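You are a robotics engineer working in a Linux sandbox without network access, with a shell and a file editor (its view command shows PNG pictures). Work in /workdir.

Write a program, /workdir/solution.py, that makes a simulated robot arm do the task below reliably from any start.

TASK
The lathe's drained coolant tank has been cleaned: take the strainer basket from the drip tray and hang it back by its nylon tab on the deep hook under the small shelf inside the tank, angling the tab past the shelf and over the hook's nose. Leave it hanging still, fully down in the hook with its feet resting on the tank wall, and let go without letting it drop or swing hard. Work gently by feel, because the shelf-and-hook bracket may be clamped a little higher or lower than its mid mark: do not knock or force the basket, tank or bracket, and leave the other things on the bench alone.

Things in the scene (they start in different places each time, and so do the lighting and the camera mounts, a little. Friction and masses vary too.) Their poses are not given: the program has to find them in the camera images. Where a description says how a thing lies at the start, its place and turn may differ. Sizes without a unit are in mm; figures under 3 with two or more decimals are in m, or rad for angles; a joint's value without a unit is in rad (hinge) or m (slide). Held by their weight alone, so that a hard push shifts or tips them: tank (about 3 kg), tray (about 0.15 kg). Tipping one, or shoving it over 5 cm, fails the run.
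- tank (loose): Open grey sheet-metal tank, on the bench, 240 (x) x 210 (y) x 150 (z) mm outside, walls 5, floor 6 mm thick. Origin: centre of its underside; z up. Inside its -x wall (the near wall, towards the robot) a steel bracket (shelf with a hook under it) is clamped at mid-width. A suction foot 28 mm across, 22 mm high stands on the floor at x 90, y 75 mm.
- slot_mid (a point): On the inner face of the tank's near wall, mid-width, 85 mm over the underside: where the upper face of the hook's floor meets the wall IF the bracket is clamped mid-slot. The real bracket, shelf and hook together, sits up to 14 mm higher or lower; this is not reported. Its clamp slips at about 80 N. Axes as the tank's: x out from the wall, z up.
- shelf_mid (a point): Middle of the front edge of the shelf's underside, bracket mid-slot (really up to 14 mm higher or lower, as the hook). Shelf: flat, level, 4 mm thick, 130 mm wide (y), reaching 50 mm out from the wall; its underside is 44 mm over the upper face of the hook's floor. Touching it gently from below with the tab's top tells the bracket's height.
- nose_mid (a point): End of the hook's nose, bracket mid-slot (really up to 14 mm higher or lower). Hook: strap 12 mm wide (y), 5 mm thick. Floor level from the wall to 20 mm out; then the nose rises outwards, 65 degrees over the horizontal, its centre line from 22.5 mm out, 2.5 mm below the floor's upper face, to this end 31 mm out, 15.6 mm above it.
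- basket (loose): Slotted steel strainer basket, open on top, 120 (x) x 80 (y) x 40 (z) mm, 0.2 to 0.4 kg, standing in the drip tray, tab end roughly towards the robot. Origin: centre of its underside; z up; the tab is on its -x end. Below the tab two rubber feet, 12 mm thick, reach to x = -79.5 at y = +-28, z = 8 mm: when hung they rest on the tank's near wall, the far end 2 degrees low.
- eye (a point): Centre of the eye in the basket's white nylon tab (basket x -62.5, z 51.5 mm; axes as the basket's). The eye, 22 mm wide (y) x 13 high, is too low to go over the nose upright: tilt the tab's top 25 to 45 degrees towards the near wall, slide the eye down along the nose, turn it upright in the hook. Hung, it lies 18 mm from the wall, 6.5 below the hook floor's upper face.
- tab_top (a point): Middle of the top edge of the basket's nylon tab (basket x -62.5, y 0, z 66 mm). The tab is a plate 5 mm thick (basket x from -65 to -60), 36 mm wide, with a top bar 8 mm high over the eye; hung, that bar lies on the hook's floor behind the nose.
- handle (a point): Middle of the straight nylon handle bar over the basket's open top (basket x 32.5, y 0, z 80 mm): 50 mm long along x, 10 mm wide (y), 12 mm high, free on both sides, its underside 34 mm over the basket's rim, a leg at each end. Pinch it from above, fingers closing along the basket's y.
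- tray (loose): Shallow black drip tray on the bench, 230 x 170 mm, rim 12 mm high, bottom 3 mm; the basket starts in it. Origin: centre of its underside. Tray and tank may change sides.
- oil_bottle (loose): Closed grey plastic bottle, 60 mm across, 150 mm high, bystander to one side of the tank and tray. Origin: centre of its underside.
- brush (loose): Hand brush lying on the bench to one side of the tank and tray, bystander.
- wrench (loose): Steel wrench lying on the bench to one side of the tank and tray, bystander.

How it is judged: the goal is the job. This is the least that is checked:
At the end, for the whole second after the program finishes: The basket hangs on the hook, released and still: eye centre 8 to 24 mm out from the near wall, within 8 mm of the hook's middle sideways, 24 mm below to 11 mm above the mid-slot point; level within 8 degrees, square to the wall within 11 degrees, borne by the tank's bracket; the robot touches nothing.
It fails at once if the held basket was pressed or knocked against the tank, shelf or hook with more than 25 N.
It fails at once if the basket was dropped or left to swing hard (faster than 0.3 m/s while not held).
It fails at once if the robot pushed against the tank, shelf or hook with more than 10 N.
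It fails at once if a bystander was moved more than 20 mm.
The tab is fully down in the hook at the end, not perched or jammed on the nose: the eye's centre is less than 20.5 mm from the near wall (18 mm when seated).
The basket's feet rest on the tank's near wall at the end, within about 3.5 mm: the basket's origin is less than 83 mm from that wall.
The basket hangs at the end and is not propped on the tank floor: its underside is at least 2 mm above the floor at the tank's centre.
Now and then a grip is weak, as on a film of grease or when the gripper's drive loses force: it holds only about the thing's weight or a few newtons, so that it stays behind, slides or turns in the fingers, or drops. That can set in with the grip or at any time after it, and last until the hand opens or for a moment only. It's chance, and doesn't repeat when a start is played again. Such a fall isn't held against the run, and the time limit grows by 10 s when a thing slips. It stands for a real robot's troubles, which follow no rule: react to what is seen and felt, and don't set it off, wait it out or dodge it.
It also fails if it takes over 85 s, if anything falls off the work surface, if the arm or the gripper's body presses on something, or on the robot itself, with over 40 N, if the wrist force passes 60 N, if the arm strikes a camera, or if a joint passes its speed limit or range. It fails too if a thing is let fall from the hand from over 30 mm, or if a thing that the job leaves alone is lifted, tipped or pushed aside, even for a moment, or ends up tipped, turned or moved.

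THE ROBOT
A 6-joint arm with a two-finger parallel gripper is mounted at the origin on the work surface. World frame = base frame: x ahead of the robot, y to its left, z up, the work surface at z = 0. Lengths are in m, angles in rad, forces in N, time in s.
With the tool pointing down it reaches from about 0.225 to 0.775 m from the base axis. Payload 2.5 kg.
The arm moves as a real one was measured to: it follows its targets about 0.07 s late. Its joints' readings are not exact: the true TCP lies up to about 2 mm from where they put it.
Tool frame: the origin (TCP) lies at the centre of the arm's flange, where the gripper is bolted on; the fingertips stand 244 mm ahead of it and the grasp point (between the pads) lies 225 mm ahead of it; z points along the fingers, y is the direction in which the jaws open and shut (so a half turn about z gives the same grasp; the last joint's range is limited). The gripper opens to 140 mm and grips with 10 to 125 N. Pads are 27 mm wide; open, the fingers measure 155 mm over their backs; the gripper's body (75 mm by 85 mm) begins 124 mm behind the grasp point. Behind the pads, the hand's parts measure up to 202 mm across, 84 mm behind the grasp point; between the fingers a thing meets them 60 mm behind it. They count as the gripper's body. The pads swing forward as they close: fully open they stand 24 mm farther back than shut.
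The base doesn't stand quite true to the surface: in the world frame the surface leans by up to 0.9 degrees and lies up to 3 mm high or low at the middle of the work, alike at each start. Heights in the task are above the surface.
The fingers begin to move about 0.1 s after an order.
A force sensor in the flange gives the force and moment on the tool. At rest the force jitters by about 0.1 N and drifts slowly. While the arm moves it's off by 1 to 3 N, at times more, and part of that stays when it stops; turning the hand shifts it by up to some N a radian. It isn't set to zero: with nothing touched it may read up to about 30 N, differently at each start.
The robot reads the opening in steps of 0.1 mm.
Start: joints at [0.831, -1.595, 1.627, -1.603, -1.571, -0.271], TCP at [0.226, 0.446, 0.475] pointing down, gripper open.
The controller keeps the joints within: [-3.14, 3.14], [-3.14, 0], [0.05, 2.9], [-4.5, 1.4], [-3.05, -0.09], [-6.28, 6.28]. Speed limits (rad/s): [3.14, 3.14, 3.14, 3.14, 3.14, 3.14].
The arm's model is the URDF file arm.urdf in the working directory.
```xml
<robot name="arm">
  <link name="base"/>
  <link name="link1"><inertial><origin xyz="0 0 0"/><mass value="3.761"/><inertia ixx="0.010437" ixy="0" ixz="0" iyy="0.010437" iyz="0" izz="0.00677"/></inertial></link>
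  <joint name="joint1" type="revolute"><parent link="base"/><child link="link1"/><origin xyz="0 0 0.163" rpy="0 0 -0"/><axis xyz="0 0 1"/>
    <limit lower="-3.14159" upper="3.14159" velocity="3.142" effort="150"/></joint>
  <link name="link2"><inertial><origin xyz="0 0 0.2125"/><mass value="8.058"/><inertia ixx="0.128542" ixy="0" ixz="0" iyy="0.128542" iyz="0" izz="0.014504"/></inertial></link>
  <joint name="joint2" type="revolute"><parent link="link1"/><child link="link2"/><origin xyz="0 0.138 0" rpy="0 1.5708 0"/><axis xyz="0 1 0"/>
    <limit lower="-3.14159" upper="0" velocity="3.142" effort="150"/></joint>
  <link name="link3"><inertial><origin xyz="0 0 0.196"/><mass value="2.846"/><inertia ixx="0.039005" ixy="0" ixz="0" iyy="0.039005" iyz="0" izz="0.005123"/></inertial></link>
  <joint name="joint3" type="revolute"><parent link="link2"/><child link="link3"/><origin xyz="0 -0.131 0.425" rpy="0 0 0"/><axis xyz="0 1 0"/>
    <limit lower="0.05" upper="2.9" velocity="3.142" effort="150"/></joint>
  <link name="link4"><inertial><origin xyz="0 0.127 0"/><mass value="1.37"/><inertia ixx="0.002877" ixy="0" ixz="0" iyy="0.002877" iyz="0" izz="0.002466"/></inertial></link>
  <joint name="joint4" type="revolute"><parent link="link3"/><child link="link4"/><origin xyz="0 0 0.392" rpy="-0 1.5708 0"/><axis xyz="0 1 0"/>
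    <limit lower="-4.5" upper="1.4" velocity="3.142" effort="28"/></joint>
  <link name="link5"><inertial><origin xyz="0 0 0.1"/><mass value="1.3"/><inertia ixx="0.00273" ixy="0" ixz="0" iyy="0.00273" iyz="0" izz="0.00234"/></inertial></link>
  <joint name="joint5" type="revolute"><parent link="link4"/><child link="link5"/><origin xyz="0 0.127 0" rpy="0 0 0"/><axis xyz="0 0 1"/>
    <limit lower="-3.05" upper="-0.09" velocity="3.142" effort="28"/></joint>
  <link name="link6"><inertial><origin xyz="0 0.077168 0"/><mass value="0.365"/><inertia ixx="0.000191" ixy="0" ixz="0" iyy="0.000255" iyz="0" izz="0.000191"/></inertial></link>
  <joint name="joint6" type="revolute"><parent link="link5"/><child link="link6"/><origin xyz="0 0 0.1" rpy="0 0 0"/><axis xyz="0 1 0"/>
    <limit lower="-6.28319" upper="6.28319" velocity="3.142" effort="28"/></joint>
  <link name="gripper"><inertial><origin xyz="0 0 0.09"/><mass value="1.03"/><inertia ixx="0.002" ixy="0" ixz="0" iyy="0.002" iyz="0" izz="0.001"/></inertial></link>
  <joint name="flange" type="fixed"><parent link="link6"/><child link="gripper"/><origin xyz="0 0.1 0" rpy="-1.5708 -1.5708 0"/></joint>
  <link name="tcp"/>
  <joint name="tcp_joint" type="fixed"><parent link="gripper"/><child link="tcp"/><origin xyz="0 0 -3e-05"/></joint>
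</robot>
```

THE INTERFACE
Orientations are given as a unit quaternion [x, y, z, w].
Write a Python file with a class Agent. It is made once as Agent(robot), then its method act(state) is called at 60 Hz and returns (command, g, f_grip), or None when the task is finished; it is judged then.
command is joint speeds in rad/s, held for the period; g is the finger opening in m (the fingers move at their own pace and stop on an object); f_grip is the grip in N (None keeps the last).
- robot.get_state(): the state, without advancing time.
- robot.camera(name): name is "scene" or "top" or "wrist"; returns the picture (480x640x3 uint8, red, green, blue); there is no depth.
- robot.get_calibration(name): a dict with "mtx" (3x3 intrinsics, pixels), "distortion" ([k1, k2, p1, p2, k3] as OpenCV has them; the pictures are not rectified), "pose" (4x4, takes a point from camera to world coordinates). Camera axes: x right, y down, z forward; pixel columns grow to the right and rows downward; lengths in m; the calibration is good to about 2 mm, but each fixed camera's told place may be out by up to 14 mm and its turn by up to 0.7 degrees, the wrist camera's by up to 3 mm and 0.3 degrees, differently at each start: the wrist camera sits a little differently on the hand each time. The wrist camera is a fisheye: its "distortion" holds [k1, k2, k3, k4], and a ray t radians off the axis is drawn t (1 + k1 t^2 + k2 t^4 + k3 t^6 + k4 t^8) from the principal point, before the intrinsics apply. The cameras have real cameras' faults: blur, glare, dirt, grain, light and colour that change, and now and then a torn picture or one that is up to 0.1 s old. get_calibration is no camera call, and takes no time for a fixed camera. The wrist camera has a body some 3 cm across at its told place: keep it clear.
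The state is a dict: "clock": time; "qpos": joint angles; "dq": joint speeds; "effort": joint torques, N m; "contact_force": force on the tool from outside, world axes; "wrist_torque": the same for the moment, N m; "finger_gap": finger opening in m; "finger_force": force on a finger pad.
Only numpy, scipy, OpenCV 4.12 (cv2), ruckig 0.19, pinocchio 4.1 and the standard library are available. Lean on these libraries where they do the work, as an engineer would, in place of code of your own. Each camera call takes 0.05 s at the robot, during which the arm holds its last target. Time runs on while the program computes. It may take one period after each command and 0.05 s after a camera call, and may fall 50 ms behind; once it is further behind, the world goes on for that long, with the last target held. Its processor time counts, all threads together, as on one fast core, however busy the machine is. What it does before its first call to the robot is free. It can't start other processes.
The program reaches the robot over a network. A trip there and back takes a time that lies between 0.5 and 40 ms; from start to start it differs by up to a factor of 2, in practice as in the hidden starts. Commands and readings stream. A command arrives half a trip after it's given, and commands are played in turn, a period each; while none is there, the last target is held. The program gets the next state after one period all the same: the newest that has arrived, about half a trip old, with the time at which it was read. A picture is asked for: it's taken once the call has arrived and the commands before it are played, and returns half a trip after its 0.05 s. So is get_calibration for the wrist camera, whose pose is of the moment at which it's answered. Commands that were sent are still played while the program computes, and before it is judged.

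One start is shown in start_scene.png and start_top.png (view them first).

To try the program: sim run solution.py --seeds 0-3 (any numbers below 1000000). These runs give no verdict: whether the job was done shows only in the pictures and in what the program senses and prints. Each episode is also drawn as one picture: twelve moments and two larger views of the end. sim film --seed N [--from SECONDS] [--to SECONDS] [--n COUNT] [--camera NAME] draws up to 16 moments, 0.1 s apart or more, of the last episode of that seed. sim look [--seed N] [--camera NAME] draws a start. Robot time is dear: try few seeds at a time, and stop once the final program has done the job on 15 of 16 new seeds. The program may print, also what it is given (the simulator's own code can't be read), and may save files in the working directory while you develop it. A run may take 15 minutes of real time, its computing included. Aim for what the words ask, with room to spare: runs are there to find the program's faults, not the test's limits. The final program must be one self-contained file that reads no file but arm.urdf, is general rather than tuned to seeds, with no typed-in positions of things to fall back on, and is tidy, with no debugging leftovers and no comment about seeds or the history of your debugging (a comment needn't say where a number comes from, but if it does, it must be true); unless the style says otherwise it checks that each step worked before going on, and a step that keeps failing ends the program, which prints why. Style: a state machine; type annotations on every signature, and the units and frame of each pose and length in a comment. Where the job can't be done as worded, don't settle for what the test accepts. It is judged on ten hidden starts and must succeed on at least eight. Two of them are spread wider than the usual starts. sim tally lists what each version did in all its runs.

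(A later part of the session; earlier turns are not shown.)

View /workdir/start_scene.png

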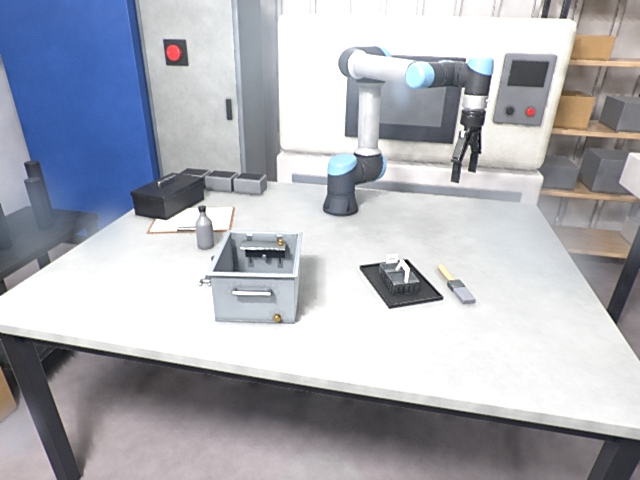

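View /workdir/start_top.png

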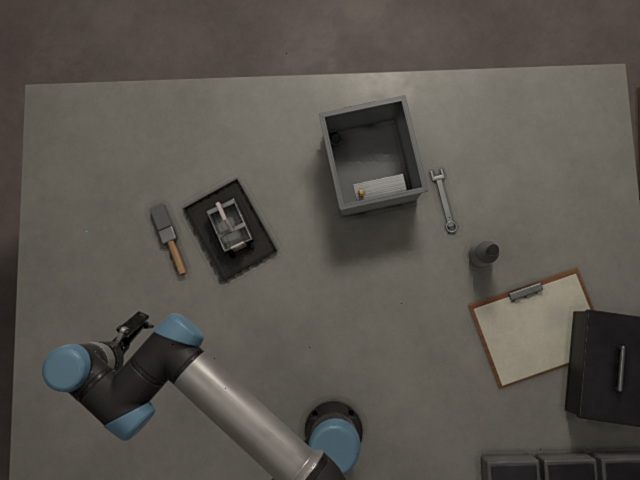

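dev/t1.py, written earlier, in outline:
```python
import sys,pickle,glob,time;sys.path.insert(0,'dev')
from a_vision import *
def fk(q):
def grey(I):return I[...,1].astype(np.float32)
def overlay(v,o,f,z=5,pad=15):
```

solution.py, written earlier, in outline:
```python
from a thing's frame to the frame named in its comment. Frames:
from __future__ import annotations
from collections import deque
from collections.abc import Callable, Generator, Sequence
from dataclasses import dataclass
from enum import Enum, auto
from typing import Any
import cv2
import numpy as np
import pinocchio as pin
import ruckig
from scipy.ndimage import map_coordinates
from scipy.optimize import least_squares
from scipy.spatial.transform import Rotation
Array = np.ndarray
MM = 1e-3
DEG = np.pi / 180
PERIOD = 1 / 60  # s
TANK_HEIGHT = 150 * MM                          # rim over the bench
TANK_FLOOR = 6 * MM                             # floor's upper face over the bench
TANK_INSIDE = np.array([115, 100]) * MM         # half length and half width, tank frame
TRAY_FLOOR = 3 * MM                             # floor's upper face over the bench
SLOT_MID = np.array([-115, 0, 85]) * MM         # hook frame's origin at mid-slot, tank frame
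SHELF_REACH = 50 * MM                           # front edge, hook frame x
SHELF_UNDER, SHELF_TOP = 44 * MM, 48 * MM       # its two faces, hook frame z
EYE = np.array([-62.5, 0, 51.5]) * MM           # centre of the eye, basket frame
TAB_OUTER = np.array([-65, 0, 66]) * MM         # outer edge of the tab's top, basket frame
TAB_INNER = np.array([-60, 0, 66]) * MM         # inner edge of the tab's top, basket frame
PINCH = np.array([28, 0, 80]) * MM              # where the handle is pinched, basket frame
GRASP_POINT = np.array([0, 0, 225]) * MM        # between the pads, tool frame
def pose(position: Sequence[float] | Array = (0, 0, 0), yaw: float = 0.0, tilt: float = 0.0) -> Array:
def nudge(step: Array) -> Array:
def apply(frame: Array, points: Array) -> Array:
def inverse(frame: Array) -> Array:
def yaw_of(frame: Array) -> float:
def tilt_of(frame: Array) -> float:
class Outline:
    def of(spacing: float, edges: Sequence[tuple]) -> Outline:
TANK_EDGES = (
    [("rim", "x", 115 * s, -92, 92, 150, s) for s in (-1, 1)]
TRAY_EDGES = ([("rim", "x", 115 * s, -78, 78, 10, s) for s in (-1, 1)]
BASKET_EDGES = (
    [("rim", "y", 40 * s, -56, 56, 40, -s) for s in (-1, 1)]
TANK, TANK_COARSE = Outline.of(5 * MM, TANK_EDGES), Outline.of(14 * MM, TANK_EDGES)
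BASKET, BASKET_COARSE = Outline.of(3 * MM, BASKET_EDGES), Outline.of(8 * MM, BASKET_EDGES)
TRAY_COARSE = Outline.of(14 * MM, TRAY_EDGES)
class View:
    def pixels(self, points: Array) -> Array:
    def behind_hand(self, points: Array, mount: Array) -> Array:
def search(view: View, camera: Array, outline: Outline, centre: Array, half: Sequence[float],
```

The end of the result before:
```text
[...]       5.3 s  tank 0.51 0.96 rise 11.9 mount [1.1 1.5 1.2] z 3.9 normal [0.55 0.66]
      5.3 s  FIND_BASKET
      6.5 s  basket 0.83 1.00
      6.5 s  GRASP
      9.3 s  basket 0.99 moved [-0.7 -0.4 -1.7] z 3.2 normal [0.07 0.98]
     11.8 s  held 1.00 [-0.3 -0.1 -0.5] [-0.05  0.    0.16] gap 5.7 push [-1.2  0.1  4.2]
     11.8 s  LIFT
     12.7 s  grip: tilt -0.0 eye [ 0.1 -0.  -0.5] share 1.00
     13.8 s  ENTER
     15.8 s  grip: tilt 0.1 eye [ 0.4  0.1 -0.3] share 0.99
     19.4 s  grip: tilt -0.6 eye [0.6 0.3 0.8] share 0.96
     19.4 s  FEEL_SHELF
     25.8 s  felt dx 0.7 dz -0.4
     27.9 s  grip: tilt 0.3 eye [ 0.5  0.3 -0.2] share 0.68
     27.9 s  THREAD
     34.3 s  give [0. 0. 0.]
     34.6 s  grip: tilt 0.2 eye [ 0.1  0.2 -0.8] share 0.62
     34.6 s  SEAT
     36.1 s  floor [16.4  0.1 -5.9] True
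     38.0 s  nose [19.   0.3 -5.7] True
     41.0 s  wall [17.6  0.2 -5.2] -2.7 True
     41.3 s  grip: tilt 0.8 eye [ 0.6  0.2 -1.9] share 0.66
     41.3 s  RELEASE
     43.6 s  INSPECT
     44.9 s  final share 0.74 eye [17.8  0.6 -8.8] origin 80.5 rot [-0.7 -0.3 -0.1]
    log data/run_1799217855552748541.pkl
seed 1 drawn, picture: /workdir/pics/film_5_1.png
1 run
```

View /workdir/pics/film_5_1.png

```bash
cd /workdir; cat > dev/plot.py <<'E'
import sys,pickle,glob;sys.path.insert(0,'dev');sys.path.insert(0,'.')
from t1 import overlay,fk,show
from solution import *
def load(f=None):return pickle.load(open(f or sorted(glob.glob('data/run_*'))[-1],'rb'))
def plot(D,t0=0,t1=99,out='m0.png'):
    L=[l for l in D['L'] if t0<=l[0]['clock']<=t1];t=np.array([l[0]['clock'] for l in L]);R=D['hook'][:3,:3]
    F=np.array([l[0]['contact_force']-l[2] for l in L])@R;M=np.array([l[0]['wrist_torque'] for l in L])@R
    B=[inverse(D['hook'])@fk(l[0]['qpos'])@l[4] for l in L];E=np.array([np.r_[apply(b,EYE)[[0,2]]*1e3,tilt_of(b)/DEG] for b in B])
    G=np.array([[l[0]['finger_gap']*1e3,l[0]['finger_force']/5] for l in L])
    W=1900;I=np.full((1200,W,3),255,np.uint8);X=lambda x:(x-t[0])/(t[-1]-t[0])*(W-60)+50
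    for y0,h,Y,lo,hi,st in((0,450,F,-10,10,2),(450,300,M-np.median(M,0),-1.5,1.5,.5),(750,280,E,-10,80,10),(1030,170,G,0,35,5)):
        f=lambda v:y0+h-8-(np.clip(v,lo,hi)-lo)/(hi-lo)*(h-16)
        for v in np.arange(lo,hi+1e-6,st):cv2.line(I,(50,int(f(v))),(W,int(f(v))),(215,215,215));cv2.putText(I,f'{v:g}',(2,int(f(v))+4),0,.4,(0,0,0))
        for k in range(Y.shape[1]):cv2.polylines(I,[np.c_[X(t),f(Y[:,k])].astype(np.int32)],False,[(0,0,255),(0,160,0),(255,0,0)][k])
    for s in range(int(t[0])+1,int(t[-1])+1):cv2.putText(I,str(s),(int(X(s))-5,445),0,.4,(0,0,0))
    for s,x in D['T']:
        if x.split()[0].isupper() and t0<=s<=t1:cv2.line(I,(int(X(s)),0),(int(X(s)),1200),(150,150,150));cv2.putText(I,x[:12],(int(X(s)),20),0,.45,(0,0,0))
    cv2.imwrite(out,I)
def views(D,out='m1.png',first=4,z=4):
    o=[]
    V=D['V']
    for k,v in list(enumerate(V))[first:]:
        w=View(v['grey'],v['lens'],v['tool'],v['gap']);fr=v['tool']@v['held'] if v['gap']<.015 else v['basket']
        I=cv2.resize(overlay(w,BASKET,Fit(fr,v['mount'],0,0),z),(480,480),interpolation=cv2.INTER_AREA);cv2.putText(I,f"{k} {v['t']:.1f}",(5,20),0,.6,(0,255,255));o.append(I)
    while len(o)%4:o.append(o[0]*0)
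    cv2.imwrite(out,np.vstack([np.hstack(o[i:i+4]) for i in range(0,len(o),4)]))
if __name__=='__main__':
    D=load(sys.argv[1] if len(sys.argv)>1 else None);plot(D,*map(float,sys.argv[2:4]));views(D)
E
python dev/plot.py '' 9 46
```

View /workdir/m0.png

View /workdir/m1.png

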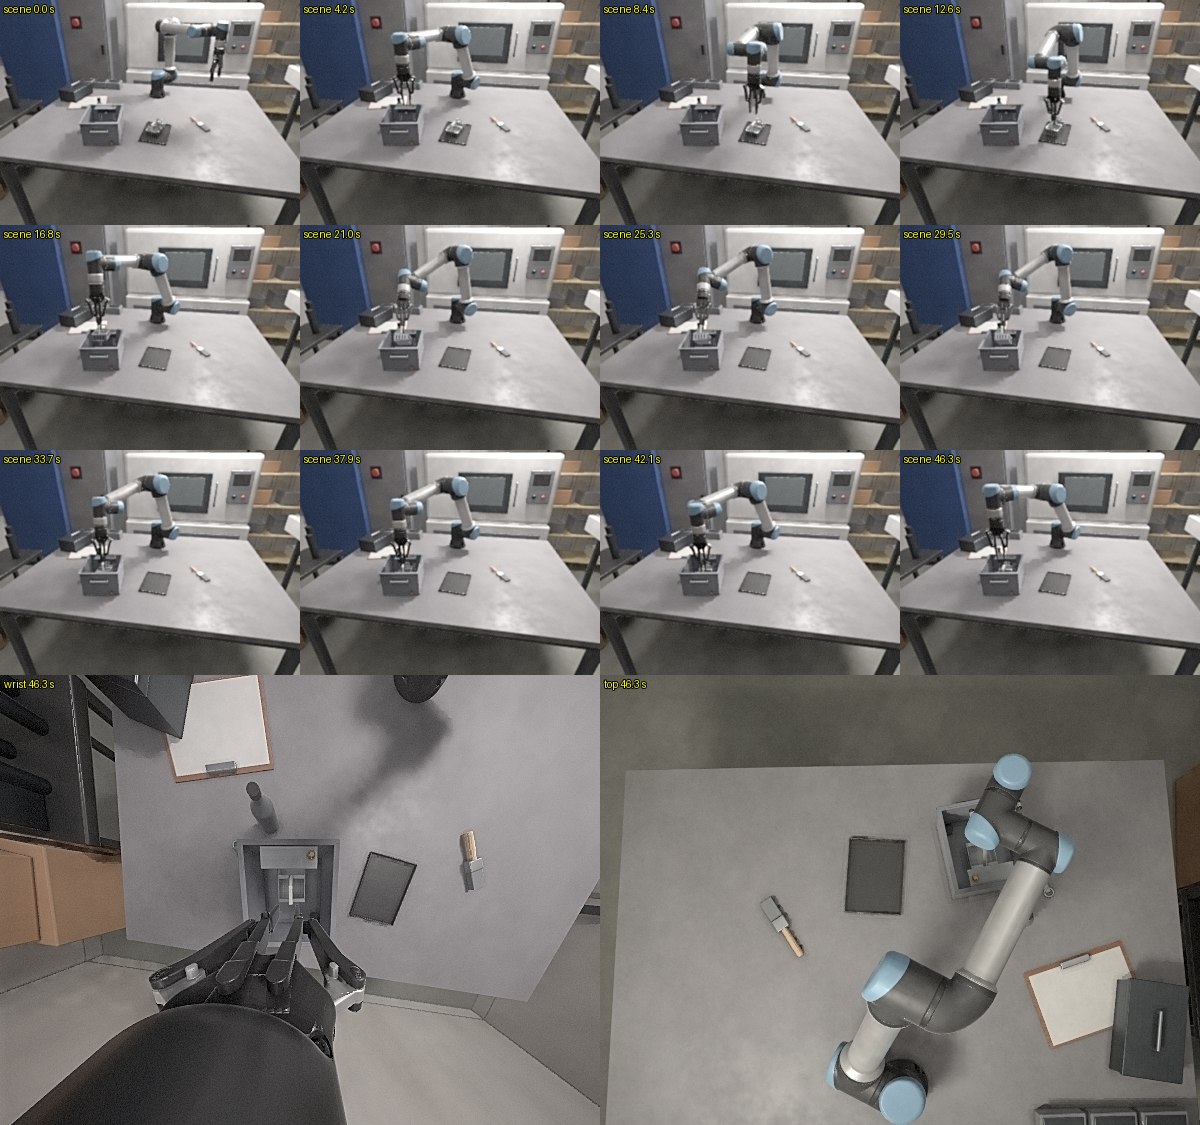

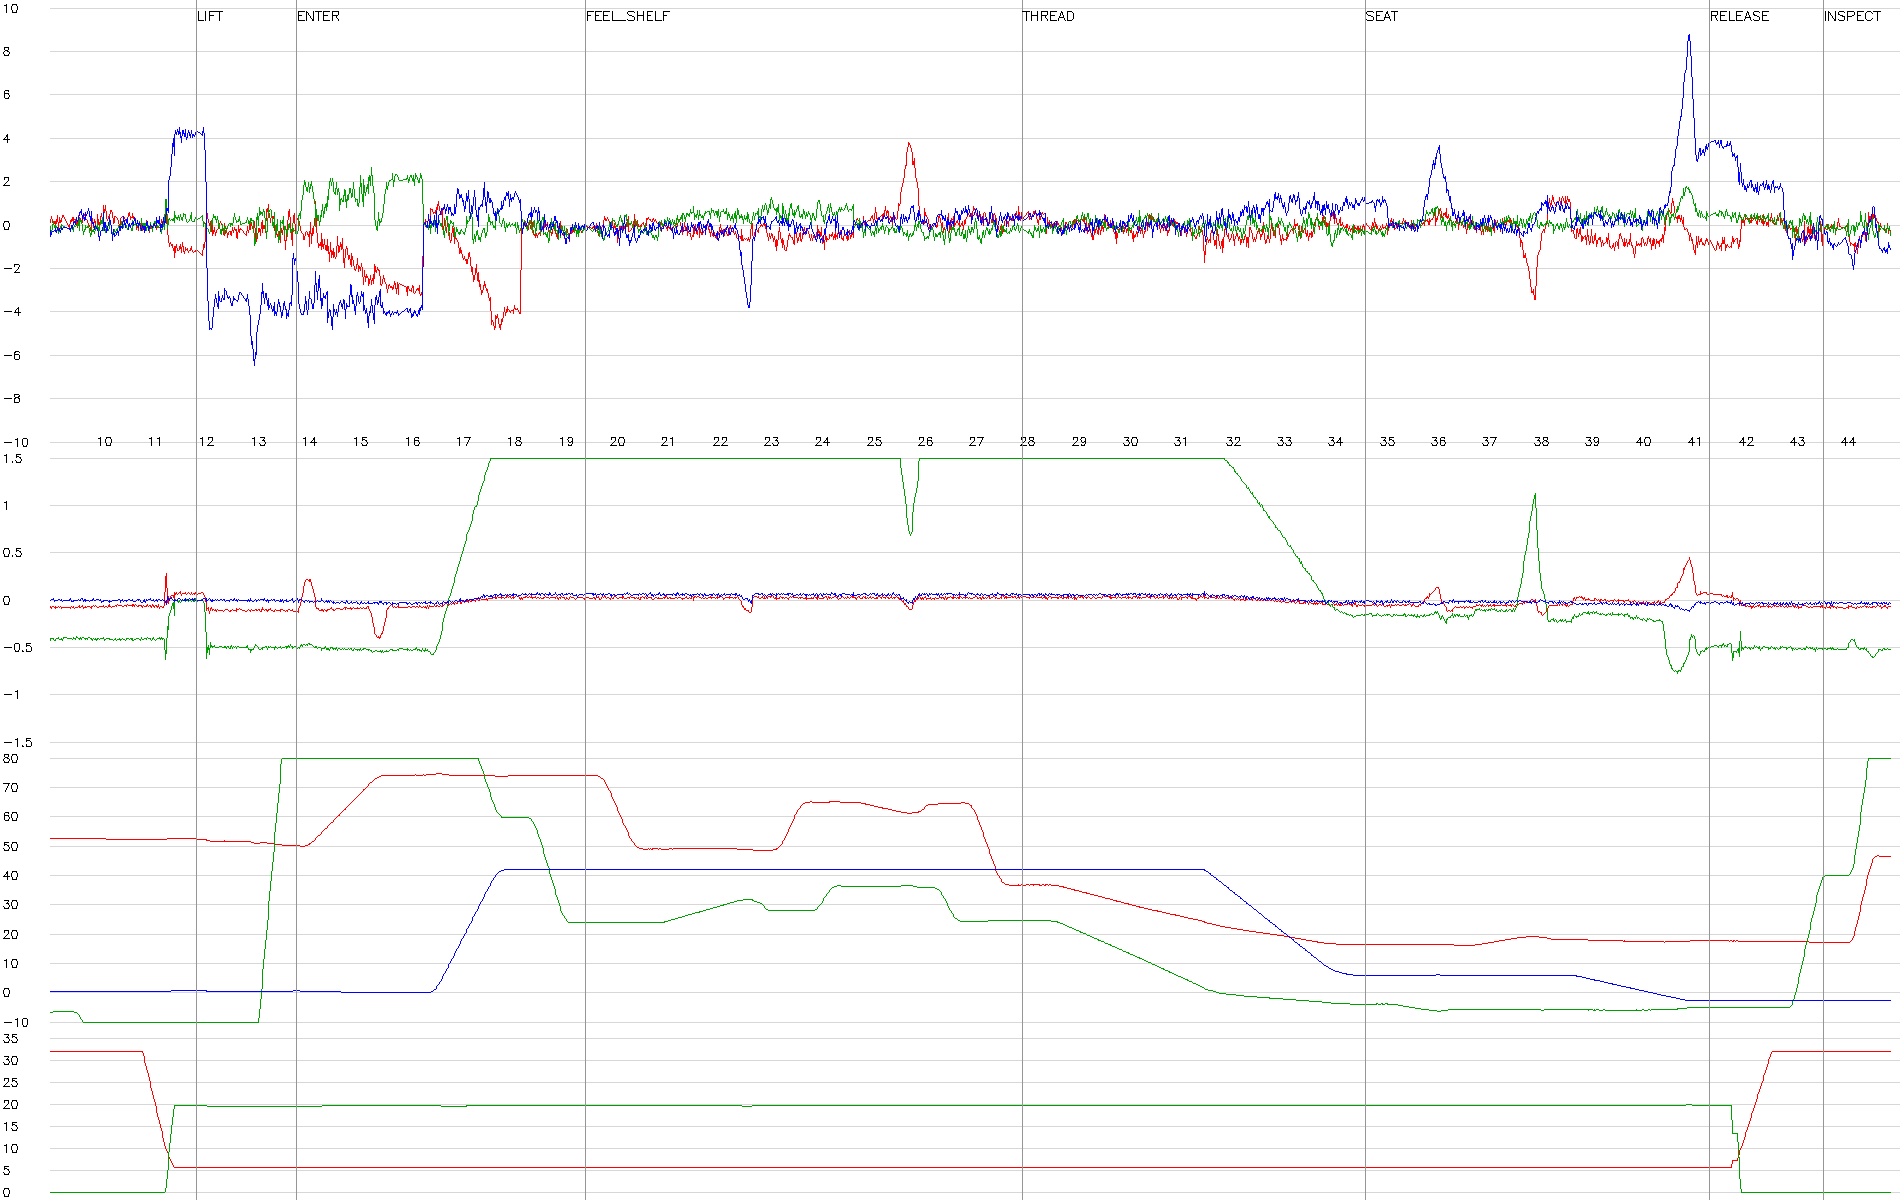

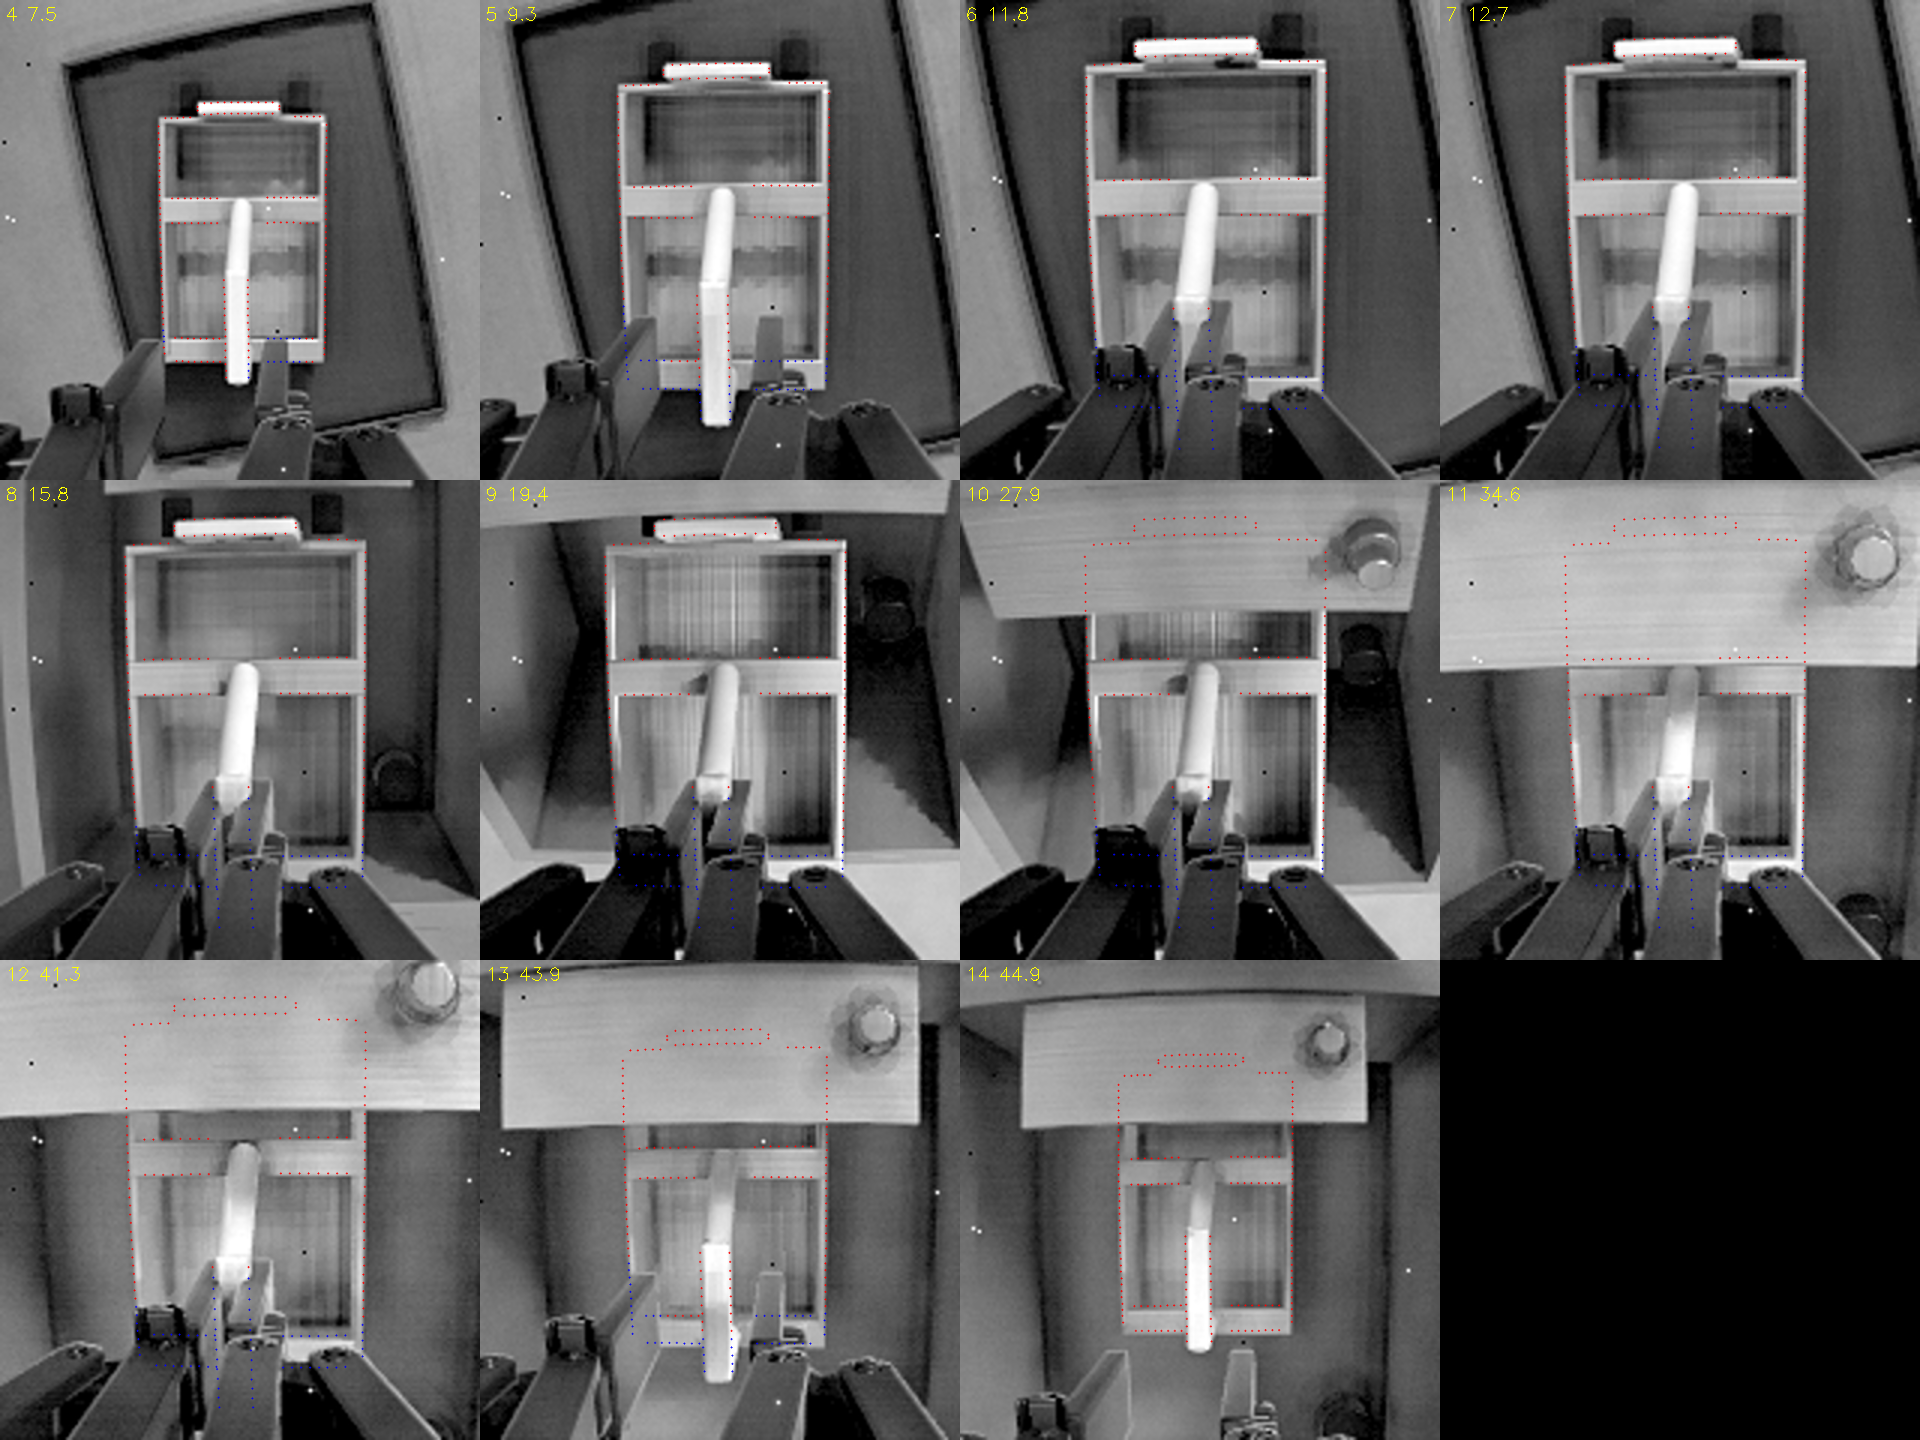

